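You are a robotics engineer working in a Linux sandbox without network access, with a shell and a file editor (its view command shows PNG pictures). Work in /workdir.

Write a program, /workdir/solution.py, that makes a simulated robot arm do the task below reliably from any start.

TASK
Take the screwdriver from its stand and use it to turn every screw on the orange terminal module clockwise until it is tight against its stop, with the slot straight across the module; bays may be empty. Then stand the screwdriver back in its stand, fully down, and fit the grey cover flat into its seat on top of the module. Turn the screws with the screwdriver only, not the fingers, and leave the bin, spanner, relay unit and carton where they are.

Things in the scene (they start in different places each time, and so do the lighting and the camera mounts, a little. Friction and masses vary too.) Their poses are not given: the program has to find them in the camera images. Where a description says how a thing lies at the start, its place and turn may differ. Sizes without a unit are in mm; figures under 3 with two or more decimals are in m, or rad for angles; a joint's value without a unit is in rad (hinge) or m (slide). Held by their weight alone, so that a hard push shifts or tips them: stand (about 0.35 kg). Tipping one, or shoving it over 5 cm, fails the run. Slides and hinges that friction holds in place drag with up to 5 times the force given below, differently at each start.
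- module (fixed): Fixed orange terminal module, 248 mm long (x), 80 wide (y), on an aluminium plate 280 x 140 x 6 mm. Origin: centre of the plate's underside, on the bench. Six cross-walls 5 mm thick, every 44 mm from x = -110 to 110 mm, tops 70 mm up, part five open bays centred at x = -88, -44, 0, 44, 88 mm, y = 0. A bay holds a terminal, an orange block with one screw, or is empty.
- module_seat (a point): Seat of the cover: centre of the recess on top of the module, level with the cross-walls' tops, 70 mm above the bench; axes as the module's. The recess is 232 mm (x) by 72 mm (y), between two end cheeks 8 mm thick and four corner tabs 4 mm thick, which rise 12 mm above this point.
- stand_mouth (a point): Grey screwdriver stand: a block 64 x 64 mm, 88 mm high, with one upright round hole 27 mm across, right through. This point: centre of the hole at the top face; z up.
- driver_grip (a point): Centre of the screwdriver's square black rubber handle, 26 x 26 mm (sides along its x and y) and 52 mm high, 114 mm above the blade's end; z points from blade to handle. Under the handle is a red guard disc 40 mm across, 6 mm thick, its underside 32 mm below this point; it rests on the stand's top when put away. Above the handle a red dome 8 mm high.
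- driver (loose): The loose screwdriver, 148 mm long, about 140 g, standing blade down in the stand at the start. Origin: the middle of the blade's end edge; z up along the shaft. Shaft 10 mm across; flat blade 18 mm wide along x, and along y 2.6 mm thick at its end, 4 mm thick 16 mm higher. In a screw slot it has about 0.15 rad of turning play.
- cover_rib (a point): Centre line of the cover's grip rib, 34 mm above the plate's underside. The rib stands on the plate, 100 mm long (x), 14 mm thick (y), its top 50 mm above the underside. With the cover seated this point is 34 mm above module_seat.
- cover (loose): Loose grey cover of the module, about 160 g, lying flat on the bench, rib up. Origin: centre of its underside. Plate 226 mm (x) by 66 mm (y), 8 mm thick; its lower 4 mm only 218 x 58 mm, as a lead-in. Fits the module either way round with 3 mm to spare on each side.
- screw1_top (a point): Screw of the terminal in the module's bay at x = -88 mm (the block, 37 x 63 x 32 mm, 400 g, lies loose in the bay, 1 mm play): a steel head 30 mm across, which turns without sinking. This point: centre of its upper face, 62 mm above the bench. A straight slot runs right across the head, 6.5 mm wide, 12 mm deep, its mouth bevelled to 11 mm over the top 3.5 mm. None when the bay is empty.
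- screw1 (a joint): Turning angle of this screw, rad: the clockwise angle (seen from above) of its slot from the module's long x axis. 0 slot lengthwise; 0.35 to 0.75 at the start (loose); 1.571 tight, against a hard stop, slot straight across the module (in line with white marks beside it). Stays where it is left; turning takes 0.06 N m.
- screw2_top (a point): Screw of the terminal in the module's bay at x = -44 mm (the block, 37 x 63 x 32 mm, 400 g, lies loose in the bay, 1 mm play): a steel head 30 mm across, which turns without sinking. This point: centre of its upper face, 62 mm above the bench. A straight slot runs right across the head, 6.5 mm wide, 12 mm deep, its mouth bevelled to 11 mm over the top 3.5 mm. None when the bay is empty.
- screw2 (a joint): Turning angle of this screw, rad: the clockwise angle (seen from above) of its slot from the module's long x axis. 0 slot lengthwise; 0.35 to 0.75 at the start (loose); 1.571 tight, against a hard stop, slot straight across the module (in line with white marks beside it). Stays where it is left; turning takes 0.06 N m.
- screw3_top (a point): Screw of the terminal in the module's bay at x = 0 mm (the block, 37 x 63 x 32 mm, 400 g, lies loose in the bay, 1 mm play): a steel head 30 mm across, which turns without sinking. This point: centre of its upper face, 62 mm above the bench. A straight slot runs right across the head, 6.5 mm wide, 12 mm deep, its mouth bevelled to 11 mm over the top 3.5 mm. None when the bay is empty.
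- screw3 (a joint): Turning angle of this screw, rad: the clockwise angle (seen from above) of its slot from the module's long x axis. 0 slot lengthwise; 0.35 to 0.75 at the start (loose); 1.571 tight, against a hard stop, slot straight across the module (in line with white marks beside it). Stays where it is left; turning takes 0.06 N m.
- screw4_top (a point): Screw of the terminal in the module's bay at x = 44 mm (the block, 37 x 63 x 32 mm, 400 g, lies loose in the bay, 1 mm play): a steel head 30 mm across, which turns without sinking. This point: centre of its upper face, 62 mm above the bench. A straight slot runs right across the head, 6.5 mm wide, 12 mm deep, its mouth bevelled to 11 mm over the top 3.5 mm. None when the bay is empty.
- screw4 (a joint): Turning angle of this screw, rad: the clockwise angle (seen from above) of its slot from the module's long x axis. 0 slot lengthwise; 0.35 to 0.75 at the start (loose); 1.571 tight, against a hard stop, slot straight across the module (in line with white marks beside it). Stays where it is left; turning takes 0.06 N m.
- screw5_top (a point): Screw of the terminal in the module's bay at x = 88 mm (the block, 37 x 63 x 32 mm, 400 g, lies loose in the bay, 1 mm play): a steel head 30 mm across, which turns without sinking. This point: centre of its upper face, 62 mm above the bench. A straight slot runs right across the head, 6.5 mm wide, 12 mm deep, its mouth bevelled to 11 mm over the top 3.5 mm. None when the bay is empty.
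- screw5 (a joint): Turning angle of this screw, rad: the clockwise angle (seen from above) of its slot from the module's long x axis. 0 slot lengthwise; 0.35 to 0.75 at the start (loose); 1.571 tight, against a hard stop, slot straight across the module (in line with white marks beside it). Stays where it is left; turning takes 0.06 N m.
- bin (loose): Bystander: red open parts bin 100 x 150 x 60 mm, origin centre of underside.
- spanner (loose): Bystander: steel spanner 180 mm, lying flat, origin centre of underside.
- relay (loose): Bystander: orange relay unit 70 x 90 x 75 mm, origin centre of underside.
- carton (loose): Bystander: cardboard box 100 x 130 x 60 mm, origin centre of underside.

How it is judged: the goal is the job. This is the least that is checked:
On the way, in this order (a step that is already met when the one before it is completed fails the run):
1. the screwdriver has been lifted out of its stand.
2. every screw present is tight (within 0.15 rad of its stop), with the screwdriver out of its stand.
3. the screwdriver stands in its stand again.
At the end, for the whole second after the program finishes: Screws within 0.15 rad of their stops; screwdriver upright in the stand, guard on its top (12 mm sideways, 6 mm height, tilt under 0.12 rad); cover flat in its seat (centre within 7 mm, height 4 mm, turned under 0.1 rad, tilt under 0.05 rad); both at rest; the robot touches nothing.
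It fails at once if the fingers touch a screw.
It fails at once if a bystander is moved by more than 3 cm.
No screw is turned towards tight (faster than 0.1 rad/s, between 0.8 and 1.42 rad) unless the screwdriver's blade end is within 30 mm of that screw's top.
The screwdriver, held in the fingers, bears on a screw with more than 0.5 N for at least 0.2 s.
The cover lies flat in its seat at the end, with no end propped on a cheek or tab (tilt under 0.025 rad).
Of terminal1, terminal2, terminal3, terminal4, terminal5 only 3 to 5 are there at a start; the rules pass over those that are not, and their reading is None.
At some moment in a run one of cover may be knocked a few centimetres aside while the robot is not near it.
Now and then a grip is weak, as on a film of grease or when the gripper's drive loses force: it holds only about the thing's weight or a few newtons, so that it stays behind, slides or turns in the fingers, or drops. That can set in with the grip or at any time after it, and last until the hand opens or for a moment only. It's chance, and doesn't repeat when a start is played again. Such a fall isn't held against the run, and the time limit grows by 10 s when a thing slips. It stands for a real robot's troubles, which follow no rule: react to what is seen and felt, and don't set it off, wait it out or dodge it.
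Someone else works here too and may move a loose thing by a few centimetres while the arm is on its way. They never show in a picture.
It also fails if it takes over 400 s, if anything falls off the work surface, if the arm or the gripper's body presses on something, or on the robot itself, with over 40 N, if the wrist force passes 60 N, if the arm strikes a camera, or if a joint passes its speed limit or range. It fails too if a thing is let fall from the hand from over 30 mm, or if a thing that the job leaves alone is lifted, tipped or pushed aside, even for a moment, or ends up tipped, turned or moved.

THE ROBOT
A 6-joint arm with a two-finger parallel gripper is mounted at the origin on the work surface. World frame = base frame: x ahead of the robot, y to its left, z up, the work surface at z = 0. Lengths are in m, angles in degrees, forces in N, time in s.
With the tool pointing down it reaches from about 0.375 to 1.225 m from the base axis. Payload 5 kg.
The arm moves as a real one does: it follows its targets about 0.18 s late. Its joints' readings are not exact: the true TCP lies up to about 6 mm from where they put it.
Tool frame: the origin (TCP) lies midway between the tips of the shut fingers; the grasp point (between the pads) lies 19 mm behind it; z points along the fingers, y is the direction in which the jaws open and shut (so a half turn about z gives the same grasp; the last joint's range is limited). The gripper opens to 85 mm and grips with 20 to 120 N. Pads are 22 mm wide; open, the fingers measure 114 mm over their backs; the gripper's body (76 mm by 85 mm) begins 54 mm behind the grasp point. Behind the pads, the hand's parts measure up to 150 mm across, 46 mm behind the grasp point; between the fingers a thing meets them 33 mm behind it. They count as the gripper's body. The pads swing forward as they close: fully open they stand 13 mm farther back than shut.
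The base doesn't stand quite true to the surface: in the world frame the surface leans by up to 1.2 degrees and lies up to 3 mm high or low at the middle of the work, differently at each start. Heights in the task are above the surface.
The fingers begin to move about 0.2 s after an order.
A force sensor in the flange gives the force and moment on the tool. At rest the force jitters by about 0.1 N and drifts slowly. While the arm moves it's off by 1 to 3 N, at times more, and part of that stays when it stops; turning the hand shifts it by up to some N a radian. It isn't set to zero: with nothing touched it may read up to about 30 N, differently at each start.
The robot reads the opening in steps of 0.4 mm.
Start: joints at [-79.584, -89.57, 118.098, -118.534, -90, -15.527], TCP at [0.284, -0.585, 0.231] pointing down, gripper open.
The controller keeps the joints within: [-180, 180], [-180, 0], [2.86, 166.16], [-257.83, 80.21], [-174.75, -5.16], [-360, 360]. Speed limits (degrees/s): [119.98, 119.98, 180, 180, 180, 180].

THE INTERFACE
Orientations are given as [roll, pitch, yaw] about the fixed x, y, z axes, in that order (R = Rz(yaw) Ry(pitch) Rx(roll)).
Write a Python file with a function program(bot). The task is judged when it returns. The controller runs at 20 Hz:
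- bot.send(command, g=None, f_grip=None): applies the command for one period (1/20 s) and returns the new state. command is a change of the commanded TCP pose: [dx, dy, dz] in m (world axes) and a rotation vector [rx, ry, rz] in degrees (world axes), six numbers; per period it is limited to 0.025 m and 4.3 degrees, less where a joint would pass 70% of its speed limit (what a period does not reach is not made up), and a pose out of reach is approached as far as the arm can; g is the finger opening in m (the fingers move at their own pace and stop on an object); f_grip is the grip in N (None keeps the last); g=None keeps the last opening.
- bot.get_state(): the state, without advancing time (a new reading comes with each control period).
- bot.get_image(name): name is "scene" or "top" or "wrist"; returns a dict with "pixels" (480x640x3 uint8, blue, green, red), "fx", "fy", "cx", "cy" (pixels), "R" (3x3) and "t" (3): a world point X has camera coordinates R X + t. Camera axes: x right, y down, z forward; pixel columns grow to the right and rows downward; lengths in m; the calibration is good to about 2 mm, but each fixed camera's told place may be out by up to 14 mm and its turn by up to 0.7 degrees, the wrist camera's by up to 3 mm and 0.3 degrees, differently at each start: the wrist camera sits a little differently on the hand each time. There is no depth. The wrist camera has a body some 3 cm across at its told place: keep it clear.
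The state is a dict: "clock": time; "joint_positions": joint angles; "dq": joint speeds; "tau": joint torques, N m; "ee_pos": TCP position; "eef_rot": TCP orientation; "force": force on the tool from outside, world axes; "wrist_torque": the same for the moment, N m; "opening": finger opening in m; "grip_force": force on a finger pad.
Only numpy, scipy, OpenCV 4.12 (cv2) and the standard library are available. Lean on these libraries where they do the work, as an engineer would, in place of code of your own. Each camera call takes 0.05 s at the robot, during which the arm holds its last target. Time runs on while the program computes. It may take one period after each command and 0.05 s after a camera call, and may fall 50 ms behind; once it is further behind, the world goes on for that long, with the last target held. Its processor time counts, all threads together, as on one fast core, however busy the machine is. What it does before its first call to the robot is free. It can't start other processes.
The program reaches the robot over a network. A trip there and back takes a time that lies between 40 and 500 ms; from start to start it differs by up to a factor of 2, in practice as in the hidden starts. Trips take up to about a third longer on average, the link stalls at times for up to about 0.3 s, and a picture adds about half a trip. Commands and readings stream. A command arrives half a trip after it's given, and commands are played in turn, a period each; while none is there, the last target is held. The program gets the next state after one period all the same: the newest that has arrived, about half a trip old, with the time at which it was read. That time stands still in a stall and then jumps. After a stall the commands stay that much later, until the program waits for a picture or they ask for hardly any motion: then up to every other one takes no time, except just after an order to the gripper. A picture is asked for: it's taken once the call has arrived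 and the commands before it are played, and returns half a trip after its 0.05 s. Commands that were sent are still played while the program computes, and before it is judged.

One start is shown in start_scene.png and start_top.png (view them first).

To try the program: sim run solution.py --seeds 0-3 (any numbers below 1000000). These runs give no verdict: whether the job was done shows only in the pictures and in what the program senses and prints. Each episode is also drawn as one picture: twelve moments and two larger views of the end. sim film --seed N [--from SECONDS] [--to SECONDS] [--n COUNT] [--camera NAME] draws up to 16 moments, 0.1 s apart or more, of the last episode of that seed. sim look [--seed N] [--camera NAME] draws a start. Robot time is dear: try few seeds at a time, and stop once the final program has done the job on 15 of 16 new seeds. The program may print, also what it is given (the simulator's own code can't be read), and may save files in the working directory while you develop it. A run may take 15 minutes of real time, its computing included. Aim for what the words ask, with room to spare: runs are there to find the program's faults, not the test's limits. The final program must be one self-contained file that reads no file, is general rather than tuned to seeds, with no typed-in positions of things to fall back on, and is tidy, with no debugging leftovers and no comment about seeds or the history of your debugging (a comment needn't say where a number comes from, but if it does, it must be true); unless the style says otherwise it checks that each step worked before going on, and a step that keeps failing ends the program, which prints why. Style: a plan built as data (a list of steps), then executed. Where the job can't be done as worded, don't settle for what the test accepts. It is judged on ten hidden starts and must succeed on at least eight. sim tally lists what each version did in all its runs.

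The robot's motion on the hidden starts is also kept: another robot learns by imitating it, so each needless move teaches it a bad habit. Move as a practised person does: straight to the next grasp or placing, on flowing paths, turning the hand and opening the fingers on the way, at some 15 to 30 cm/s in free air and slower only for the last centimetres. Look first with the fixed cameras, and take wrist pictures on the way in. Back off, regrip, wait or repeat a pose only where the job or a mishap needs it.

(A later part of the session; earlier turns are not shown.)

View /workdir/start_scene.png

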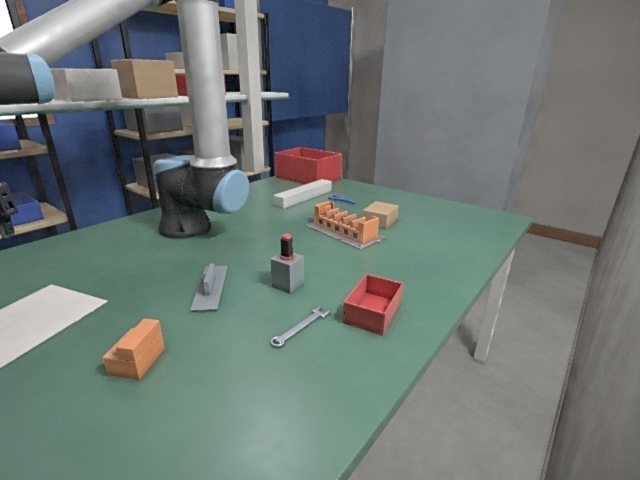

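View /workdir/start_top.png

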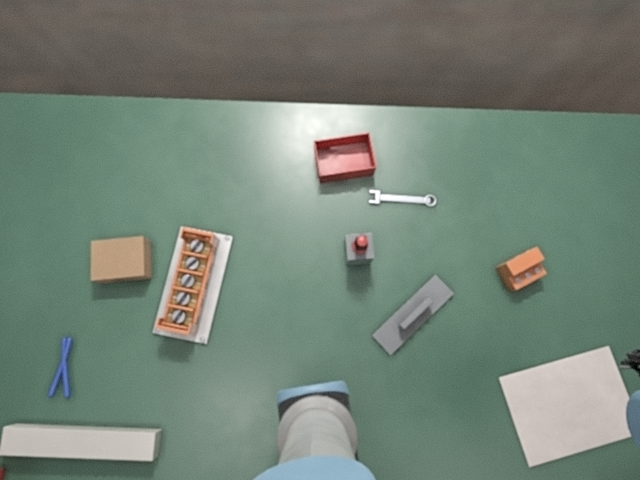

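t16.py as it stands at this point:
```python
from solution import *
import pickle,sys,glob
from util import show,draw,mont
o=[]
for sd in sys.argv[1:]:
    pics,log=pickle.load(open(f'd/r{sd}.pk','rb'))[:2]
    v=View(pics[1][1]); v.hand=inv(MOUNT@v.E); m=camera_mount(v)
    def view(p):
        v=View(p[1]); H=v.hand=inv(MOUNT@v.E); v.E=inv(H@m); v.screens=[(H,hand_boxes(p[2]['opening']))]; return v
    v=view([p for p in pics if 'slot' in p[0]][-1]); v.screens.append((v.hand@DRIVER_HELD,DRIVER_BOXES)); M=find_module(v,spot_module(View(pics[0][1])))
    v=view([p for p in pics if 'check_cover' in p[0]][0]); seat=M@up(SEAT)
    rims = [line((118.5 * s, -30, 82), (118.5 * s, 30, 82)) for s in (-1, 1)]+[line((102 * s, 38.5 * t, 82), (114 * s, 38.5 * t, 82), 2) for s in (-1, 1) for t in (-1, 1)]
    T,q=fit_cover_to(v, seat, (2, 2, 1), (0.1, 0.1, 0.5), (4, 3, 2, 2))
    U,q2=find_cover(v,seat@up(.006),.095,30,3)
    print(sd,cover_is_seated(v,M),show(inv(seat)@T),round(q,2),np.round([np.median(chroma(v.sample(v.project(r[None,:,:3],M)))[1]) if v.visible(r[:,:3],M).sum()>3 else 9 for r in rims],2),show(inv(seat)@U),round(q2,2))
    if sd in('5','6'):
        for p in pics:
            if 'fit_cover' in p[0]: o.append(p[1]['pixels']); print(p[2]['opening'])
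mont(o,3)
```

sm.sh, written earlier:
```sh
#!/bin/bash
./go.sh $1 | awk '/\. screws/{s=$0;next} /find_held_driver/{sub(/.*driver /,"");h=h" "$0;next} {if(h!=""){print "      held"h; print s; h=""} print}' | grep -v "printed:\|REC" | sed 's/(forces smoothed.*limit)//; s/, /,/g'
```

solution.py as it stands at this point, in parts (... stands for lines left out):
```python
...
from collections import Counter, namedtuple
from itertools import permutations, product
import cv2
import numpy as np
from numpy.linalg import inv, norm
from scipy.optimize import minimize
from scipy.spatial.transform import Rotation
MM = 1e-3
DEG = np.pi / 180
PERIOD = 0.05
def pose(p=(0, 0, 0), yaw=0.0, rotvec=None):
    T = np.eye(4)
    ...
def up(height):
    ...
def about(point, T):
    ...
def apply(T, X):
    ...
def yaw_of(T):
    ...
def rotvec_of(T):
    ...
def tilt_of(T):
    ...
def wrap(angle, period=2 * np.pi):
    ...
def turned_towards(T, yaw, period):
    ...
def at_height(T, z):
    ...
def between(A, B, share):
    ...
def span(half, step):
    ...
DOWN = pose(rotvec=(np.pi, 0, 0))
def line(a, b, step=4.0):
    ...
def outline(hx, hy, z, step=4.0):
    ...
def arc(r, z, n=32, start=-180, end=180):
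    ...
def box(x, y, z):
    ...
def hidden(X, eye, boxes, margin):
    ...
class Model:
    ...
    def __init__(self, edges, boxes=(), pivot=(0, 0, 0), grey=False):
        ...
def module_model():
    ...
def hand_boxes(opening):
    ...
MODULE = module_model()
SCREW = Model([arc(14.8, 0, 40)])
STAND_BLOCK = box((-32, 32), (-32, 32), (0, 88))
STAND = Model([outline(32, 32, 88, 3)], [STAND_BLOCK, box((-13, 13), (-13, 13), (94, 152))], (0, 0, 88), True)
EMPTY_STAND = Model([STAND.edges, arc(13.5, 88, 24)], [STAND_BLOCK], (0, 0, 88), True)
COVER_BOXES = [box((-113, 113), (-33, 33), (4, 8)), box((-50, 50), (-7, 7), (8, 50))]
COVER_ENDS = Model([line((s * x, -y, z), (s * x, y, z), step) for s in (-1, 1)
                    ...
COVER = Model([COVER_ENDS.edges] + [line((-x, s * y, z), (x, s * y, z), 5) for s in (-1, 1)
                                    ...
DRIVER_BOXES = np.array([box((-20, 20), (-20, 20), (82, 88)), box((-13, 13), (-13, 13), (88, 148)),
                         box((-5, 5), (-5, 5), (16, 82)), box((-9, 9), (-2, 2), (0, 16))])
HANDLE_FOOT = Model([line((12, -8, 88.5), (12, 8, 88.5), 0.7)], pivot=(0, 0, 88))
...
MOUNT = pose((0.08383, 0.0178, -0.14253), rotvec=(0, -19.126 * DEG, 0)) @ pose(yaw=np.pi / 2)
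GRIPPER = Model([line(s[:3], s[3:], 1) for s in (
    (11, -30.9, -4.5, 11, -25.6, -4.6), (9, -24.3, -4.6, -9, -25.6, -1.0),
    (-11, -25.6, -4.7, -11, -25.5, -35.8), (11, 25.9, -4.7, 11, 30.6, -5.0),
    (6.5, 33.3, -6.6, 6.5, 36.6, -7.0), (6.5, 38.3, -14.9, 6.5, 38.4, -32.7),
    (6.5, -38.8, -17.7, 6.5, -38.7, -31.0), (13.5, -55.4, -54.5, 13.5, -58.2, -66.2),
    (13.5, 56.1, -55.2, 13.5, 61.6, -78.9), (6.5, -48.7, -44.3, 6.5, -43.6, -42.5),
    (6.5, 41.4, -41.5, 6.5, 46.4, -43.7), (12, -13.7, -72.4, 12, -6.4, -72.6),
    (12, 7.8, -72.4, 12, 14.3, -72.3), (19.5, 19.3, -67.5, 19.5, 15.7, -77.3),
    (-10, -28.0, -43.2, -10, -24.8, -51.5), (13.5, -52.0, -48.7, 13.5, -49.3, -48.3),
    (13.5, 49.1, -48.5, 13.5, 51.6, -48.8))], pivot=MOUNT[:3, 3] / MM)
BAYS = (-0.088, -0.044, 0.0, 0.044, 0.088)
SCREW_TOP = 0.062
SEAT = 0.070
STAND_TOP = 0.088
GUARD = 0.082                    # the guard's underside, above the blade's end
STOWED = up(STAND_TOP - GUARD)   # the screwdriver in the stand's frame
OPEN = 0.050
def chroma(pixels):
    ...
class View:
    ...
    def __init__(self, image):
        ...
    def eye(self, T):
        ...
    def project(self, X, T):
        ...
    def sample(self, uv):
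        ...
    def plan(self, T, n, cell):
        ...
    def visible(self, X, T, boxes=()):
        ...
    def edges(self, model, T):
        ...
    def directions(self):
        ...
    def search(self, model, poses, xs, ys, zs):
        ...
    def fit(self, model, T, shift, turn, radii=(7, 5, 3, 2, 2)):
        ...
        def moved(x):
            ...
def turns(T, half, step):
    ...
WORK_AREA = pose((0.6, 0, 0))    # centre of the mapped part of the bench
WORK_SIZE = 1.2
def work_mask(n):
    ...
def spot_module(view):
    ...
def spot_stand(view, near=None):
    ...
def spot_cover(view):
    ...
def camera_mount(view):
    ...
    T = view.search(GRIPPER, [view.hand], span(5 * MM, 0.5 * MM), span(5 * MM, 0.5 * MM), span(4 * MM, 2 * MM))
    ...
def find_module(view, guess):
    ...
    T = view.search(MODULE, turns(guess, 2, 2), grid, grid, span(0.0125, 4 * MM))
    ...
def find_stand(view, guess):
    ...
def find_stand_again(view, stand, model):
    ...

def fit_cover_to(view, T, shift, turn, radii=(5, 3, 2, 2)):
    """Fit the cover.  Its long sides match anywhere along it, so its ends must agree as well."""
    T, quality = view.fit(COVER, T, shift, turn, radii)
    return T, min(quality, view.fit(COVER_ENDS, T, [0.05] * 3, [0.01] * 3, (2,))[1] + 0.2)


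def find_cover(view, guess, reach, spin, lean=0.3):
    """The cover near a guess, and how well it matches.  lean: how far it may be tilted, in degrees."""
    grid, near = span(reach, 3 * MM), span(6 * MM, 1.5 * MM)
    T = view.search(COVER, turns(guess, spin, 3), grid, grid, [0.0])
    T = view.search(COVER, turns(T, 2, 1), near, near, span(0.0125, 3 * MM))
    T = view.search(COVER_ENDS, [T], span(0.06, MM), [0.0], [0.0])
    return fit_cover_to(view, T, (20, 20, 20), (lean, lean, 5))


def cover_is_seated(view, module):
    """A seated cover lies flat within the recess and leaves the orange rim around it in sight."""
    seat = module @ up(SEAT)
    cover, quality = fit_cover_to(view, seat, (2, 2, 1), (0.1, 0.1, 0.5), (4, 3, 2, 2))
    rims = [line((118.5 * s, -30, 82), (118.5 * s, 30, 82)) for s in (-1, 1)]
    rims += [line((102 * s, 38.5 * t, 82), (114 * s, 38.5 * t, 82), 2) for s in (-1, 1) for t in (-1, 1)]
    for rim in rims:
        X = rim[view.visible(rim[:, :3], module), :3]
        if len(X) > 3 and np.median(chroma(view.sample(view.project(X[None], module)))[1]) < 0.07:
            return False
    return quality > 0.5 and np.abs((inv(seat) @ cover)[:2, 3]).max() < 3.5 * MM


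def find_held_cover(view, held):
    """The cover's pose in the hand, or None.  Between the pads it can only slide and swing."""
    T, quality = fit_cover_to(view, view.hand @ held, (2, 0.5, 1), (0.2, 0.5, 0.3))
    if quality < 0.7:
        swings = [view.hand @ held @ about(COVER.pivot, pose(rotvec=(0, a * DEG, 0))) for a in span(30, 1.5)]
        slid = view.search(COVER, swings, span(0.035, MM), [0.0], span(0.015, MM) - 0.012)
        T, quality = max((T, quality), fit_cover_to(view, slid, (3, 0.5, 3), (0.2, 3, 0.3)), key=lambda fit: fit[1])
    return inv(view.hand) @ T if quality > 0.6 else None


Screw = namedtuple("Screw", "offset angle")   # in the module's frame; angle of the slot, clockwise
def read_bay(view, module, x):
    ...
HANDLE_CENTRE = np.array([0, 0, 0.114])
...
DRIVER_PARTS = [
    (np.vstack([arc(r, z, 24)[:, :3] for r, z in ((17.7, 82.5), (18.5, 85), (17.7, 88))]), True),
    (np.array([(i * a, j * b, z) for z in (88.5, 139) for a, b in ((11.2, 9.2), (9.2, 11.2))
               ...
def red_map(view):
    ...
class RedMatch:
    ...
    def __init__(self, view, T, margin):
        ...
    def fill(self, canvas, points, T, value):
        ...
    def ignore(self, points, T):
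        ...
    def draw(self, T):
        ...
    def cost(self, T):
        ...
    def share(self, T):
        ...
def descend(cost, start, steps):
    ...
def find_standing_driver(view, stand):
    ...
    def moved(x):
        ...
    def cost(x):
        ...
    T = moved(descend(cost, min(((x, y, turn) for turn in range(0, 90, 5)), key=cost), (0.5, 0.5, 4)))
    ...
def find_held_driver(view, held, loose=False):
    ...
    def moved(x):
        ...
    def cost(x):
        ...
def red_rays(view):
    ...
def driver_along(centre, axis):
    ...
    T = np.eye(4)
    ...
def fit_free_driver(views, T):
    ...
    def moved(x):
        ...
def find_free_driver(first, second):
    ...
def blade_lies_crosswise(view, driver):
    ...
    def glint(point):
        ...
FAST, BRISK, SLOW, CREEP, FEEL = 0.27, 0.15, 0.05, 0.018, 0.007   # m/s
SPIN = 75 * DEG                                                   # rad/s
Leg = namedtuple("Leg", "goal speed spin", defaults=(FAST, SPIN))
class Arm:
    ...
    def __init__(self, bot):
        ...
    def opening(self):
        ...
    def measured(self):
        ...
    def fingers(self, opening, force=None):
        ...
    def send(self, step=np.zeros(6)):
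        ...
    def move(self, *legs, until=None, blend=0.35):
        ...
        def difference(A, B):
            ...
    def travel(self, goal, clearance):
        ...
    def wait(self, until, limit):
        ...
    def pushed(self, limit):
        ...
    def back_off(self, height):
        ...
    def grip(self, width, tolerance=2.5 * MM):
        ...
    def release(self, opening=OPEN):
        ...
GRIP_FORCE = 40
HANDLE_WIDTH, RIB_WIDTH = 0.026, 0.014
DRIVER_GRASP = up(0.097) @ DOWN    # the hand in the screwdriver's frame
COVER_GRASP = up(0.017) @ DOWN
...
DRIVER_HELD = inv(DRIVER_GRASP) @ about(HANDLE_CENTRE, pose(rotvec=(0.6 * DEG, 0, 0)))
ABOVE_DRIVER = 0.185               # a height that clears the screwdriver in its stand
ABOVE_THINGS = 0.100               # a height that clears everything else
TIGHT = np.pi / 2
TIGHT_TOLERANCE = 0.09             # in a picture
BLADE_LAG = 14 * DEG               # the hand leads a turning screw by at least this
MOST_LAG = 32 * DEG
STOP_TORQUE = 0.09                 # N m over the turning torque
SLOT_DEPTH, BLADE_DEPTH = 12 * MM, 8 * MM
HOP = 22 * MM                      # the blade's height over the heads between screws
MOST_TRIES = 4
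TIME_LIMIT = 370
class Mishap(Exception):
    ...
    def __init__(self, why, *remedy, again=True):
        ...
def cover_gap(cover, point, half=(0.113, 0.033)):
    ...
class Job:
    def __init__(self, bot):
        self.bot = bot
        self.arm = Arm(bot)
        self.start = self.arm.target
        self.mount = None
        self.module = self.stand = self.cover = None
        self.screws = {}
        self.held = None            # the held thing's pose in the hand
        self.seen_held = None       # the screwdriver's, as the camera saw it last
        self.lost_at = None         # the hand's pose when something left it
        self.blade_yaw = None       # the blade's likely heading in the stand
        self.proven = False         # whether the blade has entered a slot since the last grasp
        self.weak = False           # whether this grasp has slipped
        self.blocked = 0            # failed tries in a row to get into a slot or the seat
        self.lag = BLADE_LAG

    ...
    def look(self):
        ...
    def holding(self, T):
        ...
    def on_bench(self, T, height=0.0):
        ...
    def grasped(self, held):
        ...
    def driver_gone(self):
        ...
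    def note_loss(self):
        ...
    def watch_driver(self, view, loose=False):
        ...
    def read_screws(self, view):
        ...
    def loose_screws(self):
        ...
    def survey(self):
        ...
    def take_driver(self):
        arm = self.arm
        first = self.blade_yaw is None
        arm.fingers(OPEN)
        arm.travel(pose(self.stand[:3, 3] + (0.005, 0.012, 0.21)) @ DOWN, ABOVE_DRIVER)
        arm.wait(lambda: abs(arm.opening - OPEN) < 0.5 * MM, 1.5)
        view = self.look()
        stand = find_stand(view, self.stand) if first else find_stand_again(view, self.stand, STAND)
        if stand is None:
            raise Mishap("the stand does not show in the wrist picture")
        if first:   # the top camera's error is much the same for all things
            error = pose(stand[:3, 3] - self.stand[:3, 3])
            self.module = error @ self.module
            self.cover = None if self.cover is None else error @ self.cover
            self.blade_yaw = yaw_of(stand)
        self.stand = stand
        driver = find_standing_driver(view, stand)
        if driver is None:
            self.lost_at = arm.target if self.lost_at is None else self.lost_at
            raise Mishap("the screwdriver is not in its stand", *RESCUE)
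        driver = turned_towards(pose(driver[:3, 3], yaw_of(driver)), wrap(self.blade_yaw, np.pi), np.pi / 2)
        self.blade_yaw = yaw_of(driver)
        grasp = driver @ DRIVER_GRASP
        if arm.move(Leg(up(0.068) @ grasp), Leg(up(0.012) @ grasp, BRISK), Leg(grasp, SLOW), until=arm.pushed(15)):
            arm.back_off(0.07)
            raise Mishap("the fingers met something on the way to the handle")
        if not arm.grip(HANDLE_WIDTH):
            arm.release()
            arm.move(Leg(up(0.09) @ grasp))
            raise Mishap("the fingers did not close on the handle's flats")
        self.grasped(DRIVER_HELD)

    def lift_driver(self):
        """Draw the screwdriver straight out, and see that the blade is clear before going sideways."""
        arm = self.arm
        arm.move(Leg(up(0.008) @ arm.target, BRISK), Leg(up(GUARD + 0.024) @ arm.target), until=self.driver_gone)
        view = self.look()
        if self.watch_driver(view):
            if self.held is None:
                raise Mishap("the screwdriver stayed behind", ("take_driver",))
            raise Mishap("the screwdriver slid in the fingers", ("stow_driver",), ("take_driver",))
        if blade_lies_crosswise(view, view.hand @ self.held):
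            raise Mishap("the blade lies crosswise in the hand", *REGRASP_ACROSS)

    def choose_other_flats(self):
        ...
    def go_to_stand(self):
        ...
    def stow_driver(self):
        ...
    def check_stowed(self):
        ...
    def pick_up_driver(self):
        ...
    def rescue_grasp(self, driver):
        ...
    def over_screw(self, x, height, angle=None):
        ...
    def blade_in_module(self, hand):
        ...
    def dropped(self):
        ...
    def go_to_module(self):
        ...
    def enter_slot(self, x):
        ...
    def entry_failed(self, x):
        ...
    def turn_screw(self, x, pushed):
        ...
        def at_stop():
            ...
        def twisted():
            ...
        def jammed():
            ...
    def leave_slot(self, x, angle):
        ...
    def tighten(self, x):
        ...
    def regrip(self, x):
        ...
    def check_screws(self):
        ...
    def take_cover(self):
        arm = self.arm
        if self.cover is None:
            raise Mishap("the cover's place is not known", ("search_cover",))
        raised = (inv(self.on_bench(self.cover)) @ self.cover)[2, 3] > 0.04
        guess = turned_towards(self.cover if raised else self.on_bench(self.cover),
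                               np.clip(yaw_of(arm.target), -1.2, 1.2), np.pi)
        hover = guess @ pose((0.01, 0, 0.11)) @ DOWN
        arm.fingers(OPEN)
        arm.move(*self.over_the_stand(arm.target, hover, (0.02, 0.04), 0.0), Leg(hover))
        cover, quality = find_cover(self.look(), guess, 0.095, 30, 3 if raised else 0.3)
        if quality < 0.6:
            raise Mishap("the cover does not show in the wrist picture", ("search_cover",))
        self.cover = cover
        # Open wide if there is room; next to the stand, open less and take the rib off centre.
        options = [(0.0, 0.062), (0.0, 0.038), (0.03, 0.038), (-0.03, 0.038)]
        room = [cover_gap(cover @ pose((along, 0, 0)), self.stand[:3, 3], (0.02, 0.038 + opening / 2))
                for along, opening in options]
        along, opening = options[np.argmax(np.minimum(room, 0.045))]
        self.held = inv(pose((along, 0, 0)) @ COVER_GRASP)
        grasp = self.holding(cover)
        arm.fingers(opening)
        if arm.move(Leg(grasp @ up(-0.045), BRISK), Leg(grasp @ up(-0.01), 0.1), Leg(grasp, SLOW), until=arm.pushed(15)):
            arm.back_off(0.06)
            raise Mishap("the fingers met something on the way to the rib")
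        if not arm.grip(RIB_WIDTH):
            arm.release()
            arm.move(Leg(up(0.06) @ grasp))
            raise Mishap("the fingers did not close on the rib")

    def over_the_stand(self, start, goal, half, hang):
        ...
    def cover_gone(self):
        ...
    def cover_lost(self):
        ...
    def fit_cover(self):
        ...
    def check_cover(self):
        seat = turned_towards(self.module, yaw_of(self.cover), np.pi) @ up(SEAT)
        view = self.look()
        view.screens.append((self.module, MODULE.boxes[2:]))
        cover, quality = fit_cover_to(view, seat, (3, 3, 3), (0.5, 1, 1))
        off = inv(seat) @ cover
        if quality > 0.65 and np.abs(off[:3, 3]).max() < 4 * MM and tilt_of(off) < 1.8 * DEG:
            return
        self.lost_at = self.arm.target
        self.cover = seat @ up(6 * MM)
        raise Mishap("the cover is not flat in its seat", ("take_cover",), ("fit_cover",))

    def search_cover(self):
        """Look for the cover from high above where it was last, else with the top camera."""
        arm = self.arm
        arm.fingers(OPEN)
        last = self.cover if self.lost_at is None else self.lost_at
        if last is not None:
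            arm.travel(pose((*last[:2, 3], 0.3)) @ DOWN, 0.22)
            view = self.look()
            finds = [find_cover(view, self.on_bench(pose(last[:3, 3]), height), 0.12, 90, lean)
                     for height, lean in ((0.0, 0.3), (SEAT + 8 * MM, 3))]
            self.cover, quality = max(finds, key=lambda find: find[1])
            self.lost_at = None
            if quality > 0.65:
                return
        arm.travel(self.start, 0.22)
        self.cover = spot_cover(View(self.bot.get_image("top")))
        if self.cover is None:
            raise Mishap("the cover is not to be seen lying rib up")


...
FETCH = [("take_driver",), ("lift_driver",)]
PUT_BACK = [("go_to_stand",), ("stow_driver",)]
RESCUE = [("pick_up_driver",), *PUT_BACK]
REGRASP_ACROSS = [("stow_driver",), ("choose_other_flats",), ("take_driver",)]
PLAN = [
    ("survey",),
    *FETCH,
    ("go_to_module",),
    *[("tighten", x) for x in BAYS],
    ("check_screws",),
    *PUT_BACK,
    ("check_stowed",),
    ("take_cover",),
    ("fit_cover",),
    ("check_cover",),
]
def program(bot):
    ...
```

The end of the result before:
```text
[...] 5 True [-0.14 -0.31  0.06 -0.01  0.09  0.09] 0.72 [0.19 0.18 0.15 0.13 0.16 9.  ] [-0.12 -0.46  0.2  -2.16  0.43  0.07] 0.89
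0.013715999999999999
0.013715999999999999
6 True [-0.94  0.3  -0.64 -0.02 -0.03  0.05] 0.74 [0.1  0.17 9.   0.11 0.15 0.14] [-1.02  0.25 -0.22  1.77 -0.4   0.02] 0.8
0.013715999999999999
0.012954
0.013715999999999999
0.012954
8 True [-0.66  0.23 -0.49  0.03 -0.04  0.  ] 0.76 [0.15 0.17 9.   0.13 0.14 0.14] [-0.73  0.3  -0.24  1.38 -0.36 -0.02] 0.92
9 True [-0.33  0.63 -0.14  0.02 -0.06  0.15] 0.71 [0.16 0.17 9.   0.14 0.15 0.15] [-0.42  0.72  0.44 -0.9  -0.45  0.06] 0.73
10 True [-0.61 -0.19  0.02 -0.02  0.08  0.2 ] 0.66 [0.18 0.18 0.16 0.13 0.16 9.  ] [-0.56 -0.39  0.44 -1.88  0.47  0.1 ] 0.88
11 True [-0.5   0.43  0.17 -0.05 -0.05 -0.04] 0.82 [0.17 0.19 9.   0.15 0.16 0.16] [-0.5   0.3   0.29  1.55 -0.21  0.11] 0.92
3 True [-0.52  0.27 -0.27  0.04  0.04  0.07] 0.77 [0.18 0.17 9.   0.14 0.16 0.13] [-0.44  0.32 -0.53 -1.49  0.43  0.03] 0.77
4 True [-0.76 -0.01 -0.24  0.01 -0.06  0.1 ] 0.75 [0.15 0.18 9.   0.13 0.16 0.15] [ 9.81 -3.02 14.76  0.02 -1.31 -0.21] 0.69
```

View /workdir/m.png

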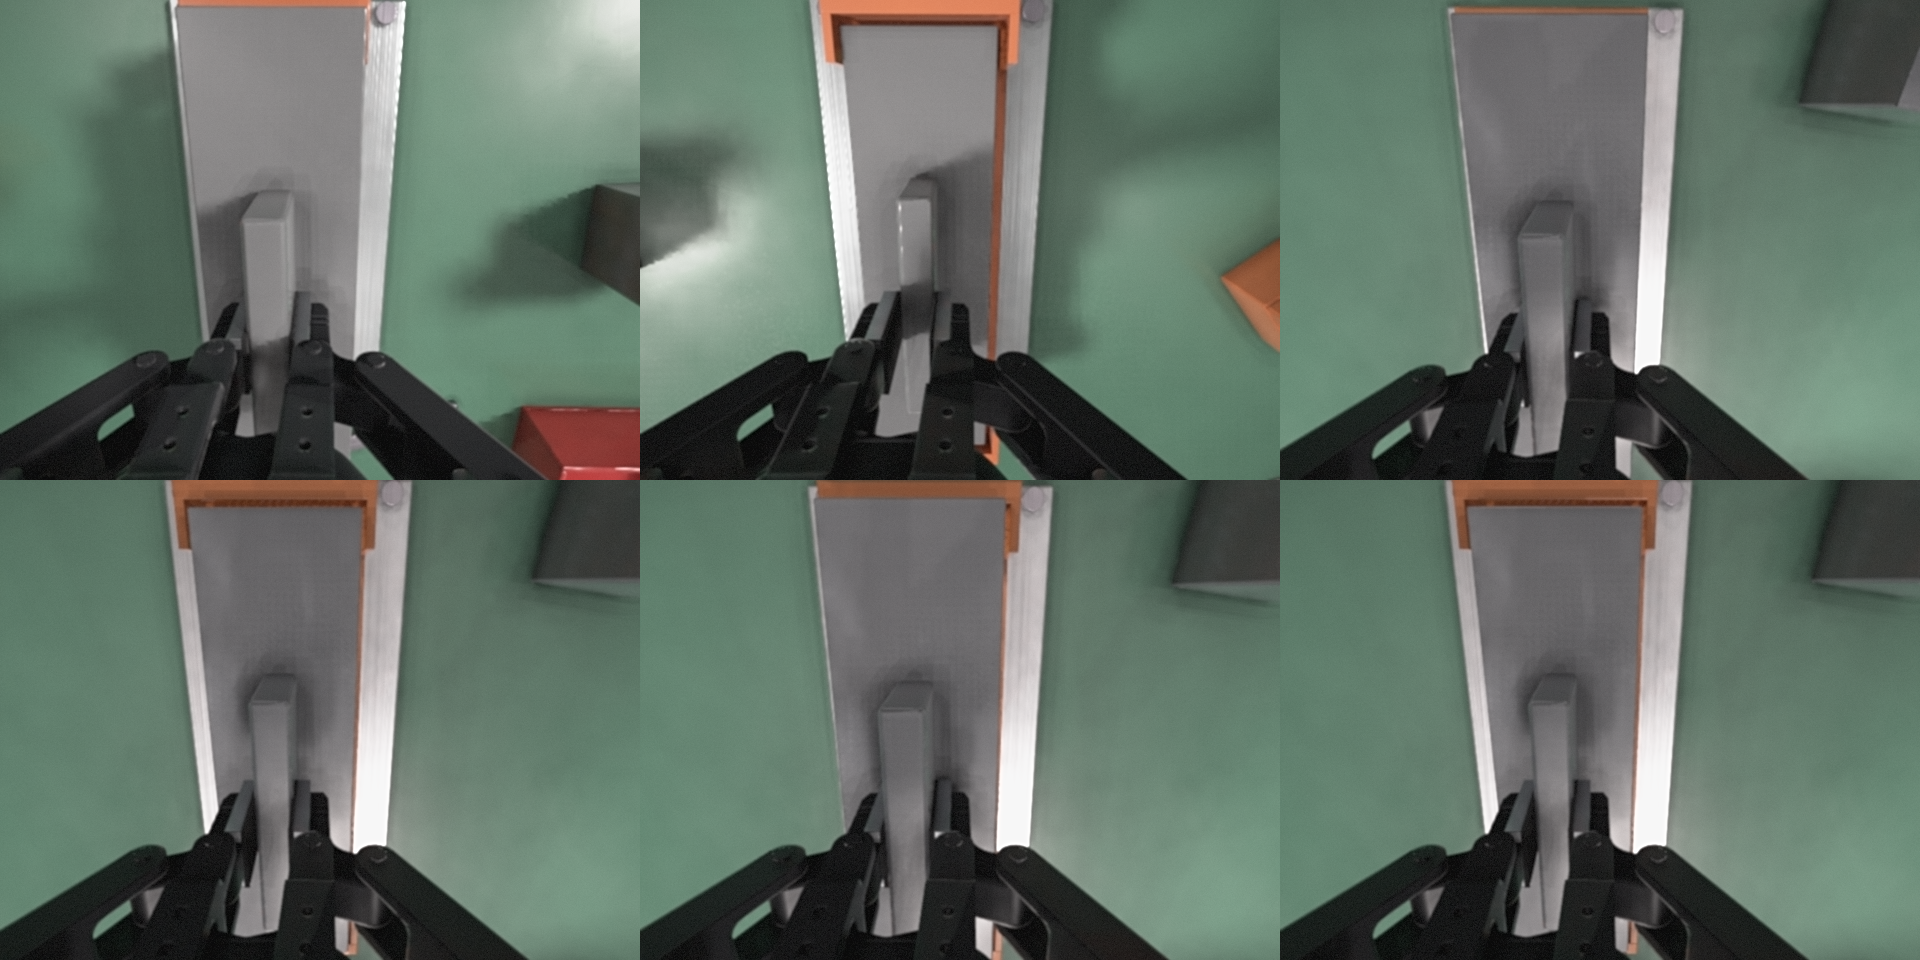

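```bash
cd /workdir; python3 - <<'E'
s=open('a_head.py').read()
def rep(a,b):
    global s
    assert a in s,a
    s=s.replace(a,b)
rep("[1]) < 0.07:\n            return False","[1]) < 0.04:\n            return False")
rep('''def find_cover(view, guess, reach, spin, lean=0.3):
    """The cover near a guess, and how well it matches.  lean: how far it may be tilted, in degrees."""
''','''def find_cover(view, guess, reach, spin, on_module=False):
    """The cover near a guess, flat on the bench or askew on the module, and how well it matches."""
    rise, lean = (0.0065, 3) if on_module else (0.0125, 0.3)
''')
rep("near, near, span(0.0125, 3 * MM))","near, near, span(rise, 3 * MM))")
rep("return fit_cover_to(view, T, (20, 20, 20), (lean, lean, 5))","return fit_cover_to(view, T, (20, 20, rise / MM), (lean, lean, 5))")
rep("    if quality < 0.7:\n        swings","    if quality < 0.8:\n        swings")
rep('''Its long sides match anywhere along it, so its ends must agree as well."""
    T, quality = view.fit(COVER, T, shift, turn, radii)
''','''Its ends must agree as well as its long sides, and its top must not be orange."""
    T, quality = view.fit(COVER, T, shift, turn, radii)
    top = outline(109, 29, 8)[:, :3]
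    top = top[view.visible(top, T)]
    if not len(top) or np.mean(chroma(view.sample(view.project(top[None], T)))[1] > 0.08) > 0.06:
        return T, 0.0
''')
open('a_head.py','w').write(s)
s=open('a_job.py').read()
rep("30, 3 if raised else 0.3)","30, raised)")
rep("""0.12, 90, lean)
                     for height, lean in ((0.0, 0.3), (SEAT + 8 * MM, 3))]""","""0.12, 90, height > 0)
                     for height in (0.0, SEAT + 6 * MM)]""")
rep("        self.cover = cover\n","        self.cover, self.blocked = cover, int(raised)\n")
a=s.index("        seat = turned_towards(self.module, yaw_of(self.cover)"); b=s.index("    def search_cover")
s=s[:a]+'''        view = self.look()
        view.screens.append((self.module, MODULE.boxes[2:]))
        if not cover_is_seated(view, self.module):
            self.lost_at, self.cover = self.arm.target, self.cover @ up(6 * MM)
            raise Mishap("the cover is not flat in its seat", ("take_cover",), ("fit_cover",))

'''+s[b:]
rep("        self.blocked = 0            # failed tries in a row to get into a slot or the seat","        self.blocked = 0            # reasons so far to doubt the way into a slot or the seat")
open('a_job.py','w').write(s)
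E
cat a_head.py a_sil.py a_job.py > solution.py; python3 t16.py 1 2 5 6 8 9 10 11 3 4 | grep True | cut -c1-200
cat > inj1.py <<'E'

# fault injection: let go of the screwdriver during the hop to the second screw
_es=Job.enter_slot; _n=[0]
def es(s,x):
    _n[0]+=1
    if _n[0]==2:
        a=s.arm; om=a.send; k=[0]
        def send(step=np.zeros(6)):
            k[0]+=1
            if k[0]==5: a.order={'g':.04}
            if k[0]==11: a.order={'g':0.0}
            om(step)
        a.send=send
    return _es(s,x)
Job.enter_slot=es
E
EXTRA=inj1.py ./sm.sh 10-11
```

```text
1 True [-0.25  0.25 -0.67 -0.01  0.02  0.07] 0.85 [0.17 0.17 9.   0.12 0.15 0.13] [ 0.09  0.42 -2.2  -0.13  1.12  0.2 ] 0.84
2 True [ 0.42  0.04 -0.6  -0.02  0.02  0.  ] 0.78 [0.16 0.15 9.   0.12 0.14 0.08] [ 0.31 -0.05 -0.08 -1.22 -0.31 -0.08] 0.77
5 True [-0.14 -0.31  0.06 -0.01  0.09  0.09] 0.72 [0.19 0.18 0.15 0.13 0.16 9.  ] [-0.12 -0.47  0.2  -2.16  0.44  0.07] 0.89
6 True [-0.94  0.3  -0.64 -0.02 -0.03  0.05] 0.74 [0.1  0.17 9.   0.11 0.15 0.14] [-1.02  0.25 -0.22  1.78 -0.4   0.02] 0.79
8 True [-0.66  0.23 -0.49  0.03 -0.04  0.  ] 0.76 [0.15 0.17 9.   0.13 0.14 0.14] [-0.73  0.3  -0.24  1.38 -0.36 -0.02] 0.92
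9 True [-0.33  0.63 -0.14  0.02 -0.06  0.15] 0.71 [0.16 0.17 9.   0.14 0.15 0.15] [-0.42  0.72  0.43 -0.9  -0.44  0.06] 0.73
10 True [-0.61 -0.19  0.02 -0.02  0.08  0.2 ] 0.66 [0.18 0.18 0.16 0.13 0.16 9.  ] [-0.56 -0.39  0.44 -1.88  0.47  0.1 ] 0.88
11 True [-0.5   0.43  0.17 -0.05 -0.05 -0.04] 0.82 [0.17 0.19 9.   0.15 0.16 0.16] [-0.5   0.3   0.29  1.55 -0.21  0.11] 0.92
3 True [-0.52  0.27 -0.27  0.04  0.04  0.07] 0.77 [0.18 0.17 9.   0.14 0.16 0.13] [-0.45  0.32 -0.53 -1.48  0.42  0.03] 0.77
4 True [-0.76 -0.01 -0.24  0.01 -0.06  0.1 ] 0.75 [0.15 0.18 9.   0.13 0.16 0.15] [ 9.81 -3.02 14.74  0.05 -1.3  -0.21] 0.0
seed 10: ran (64.73 s,0.97 s of it while the program computed)
  peaks : {'wrist_N': 40.04,'joint_speed': 0.42}; upsets: ['cover knocked at 51.6 s']
    7.6 s,lift_driver: the screwdriver stayed behind
      held [-1.8,-0.2,1.0] [0.0,0.2,0.2] [-0.4,-1.2,0.2] [-42.4,-9.7,21.3]
      . screws [90,23,23,26,None] lag 14 t 23.7
    23.7 s,tighten: the screwdriver slid in the fingers
      held [-1.2,0.4,0.5] [-0.5,-0.4,0.1] [-0.8,-0.0,0.4] [-1.0,0.0,0.5] [-0.6,0.5,0.3]
      . screws [91,91,91,89,None] lag 14 t 46.6
      . find_cover ([-76.1,12.6,0.2,0.1,-0.0,1.0],0.86)
      . fitcover find_held_cover [0.8,0.2,-1.1,0.0,0.1,-0.1] 0.92
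      . find_held_cover [0.8,0.2,-1.1,0.0,0.1,-0.1]
      . fitcover cover_is_seated [-0.3,-0.2,-0.2,-0.0,0.0,0.2] 0.63
    Done: the screws are tight,the screwdriver is in its stand and the cover is seated.
seed 11: ran (49.71 s,0.82 s of it while the program computed)
  peaks : {'wrist_N': 22.2,'joint_speed': 0.48}; upsets: ['cover knocked at 28.2 s']
      held [-0.0,2.0,-0.0] [-0.3,1.5,-0.0] [1.7,2.1,-0.5] [-42.9,-11.1,21.6]
      . screws [89,36,24,None,None] lag 24 t 17.1
    17.1 s,tighten: the screwdriver slid in the fingers
      held [-0.6,-0.8,0.0] [0.6,0.1,-0.0] [0.6,0.1,-0.1] [0.3,0.5,0.2]
      . screws [90,91,90,None,None] lag 18 t 32.3
      . find_cover ([1.3,36.5,0.9,-0.5,-0.1,3.0],0.78)
      . fitcover find_held_cover [0.5,0.3,0.4,0.0,-0.5,0.1] 0.81
      . find_held_cover [0.5,0.3,0.4,0.0,-0.5,0.1]
      . fitcover cover_is_seated [-0.7,0.4,0.6,-0.0,-0.0,0.0] 0.77
    Done: the screws are tight,the screwdriver is in its stand and the cover is seated.
2 run
```

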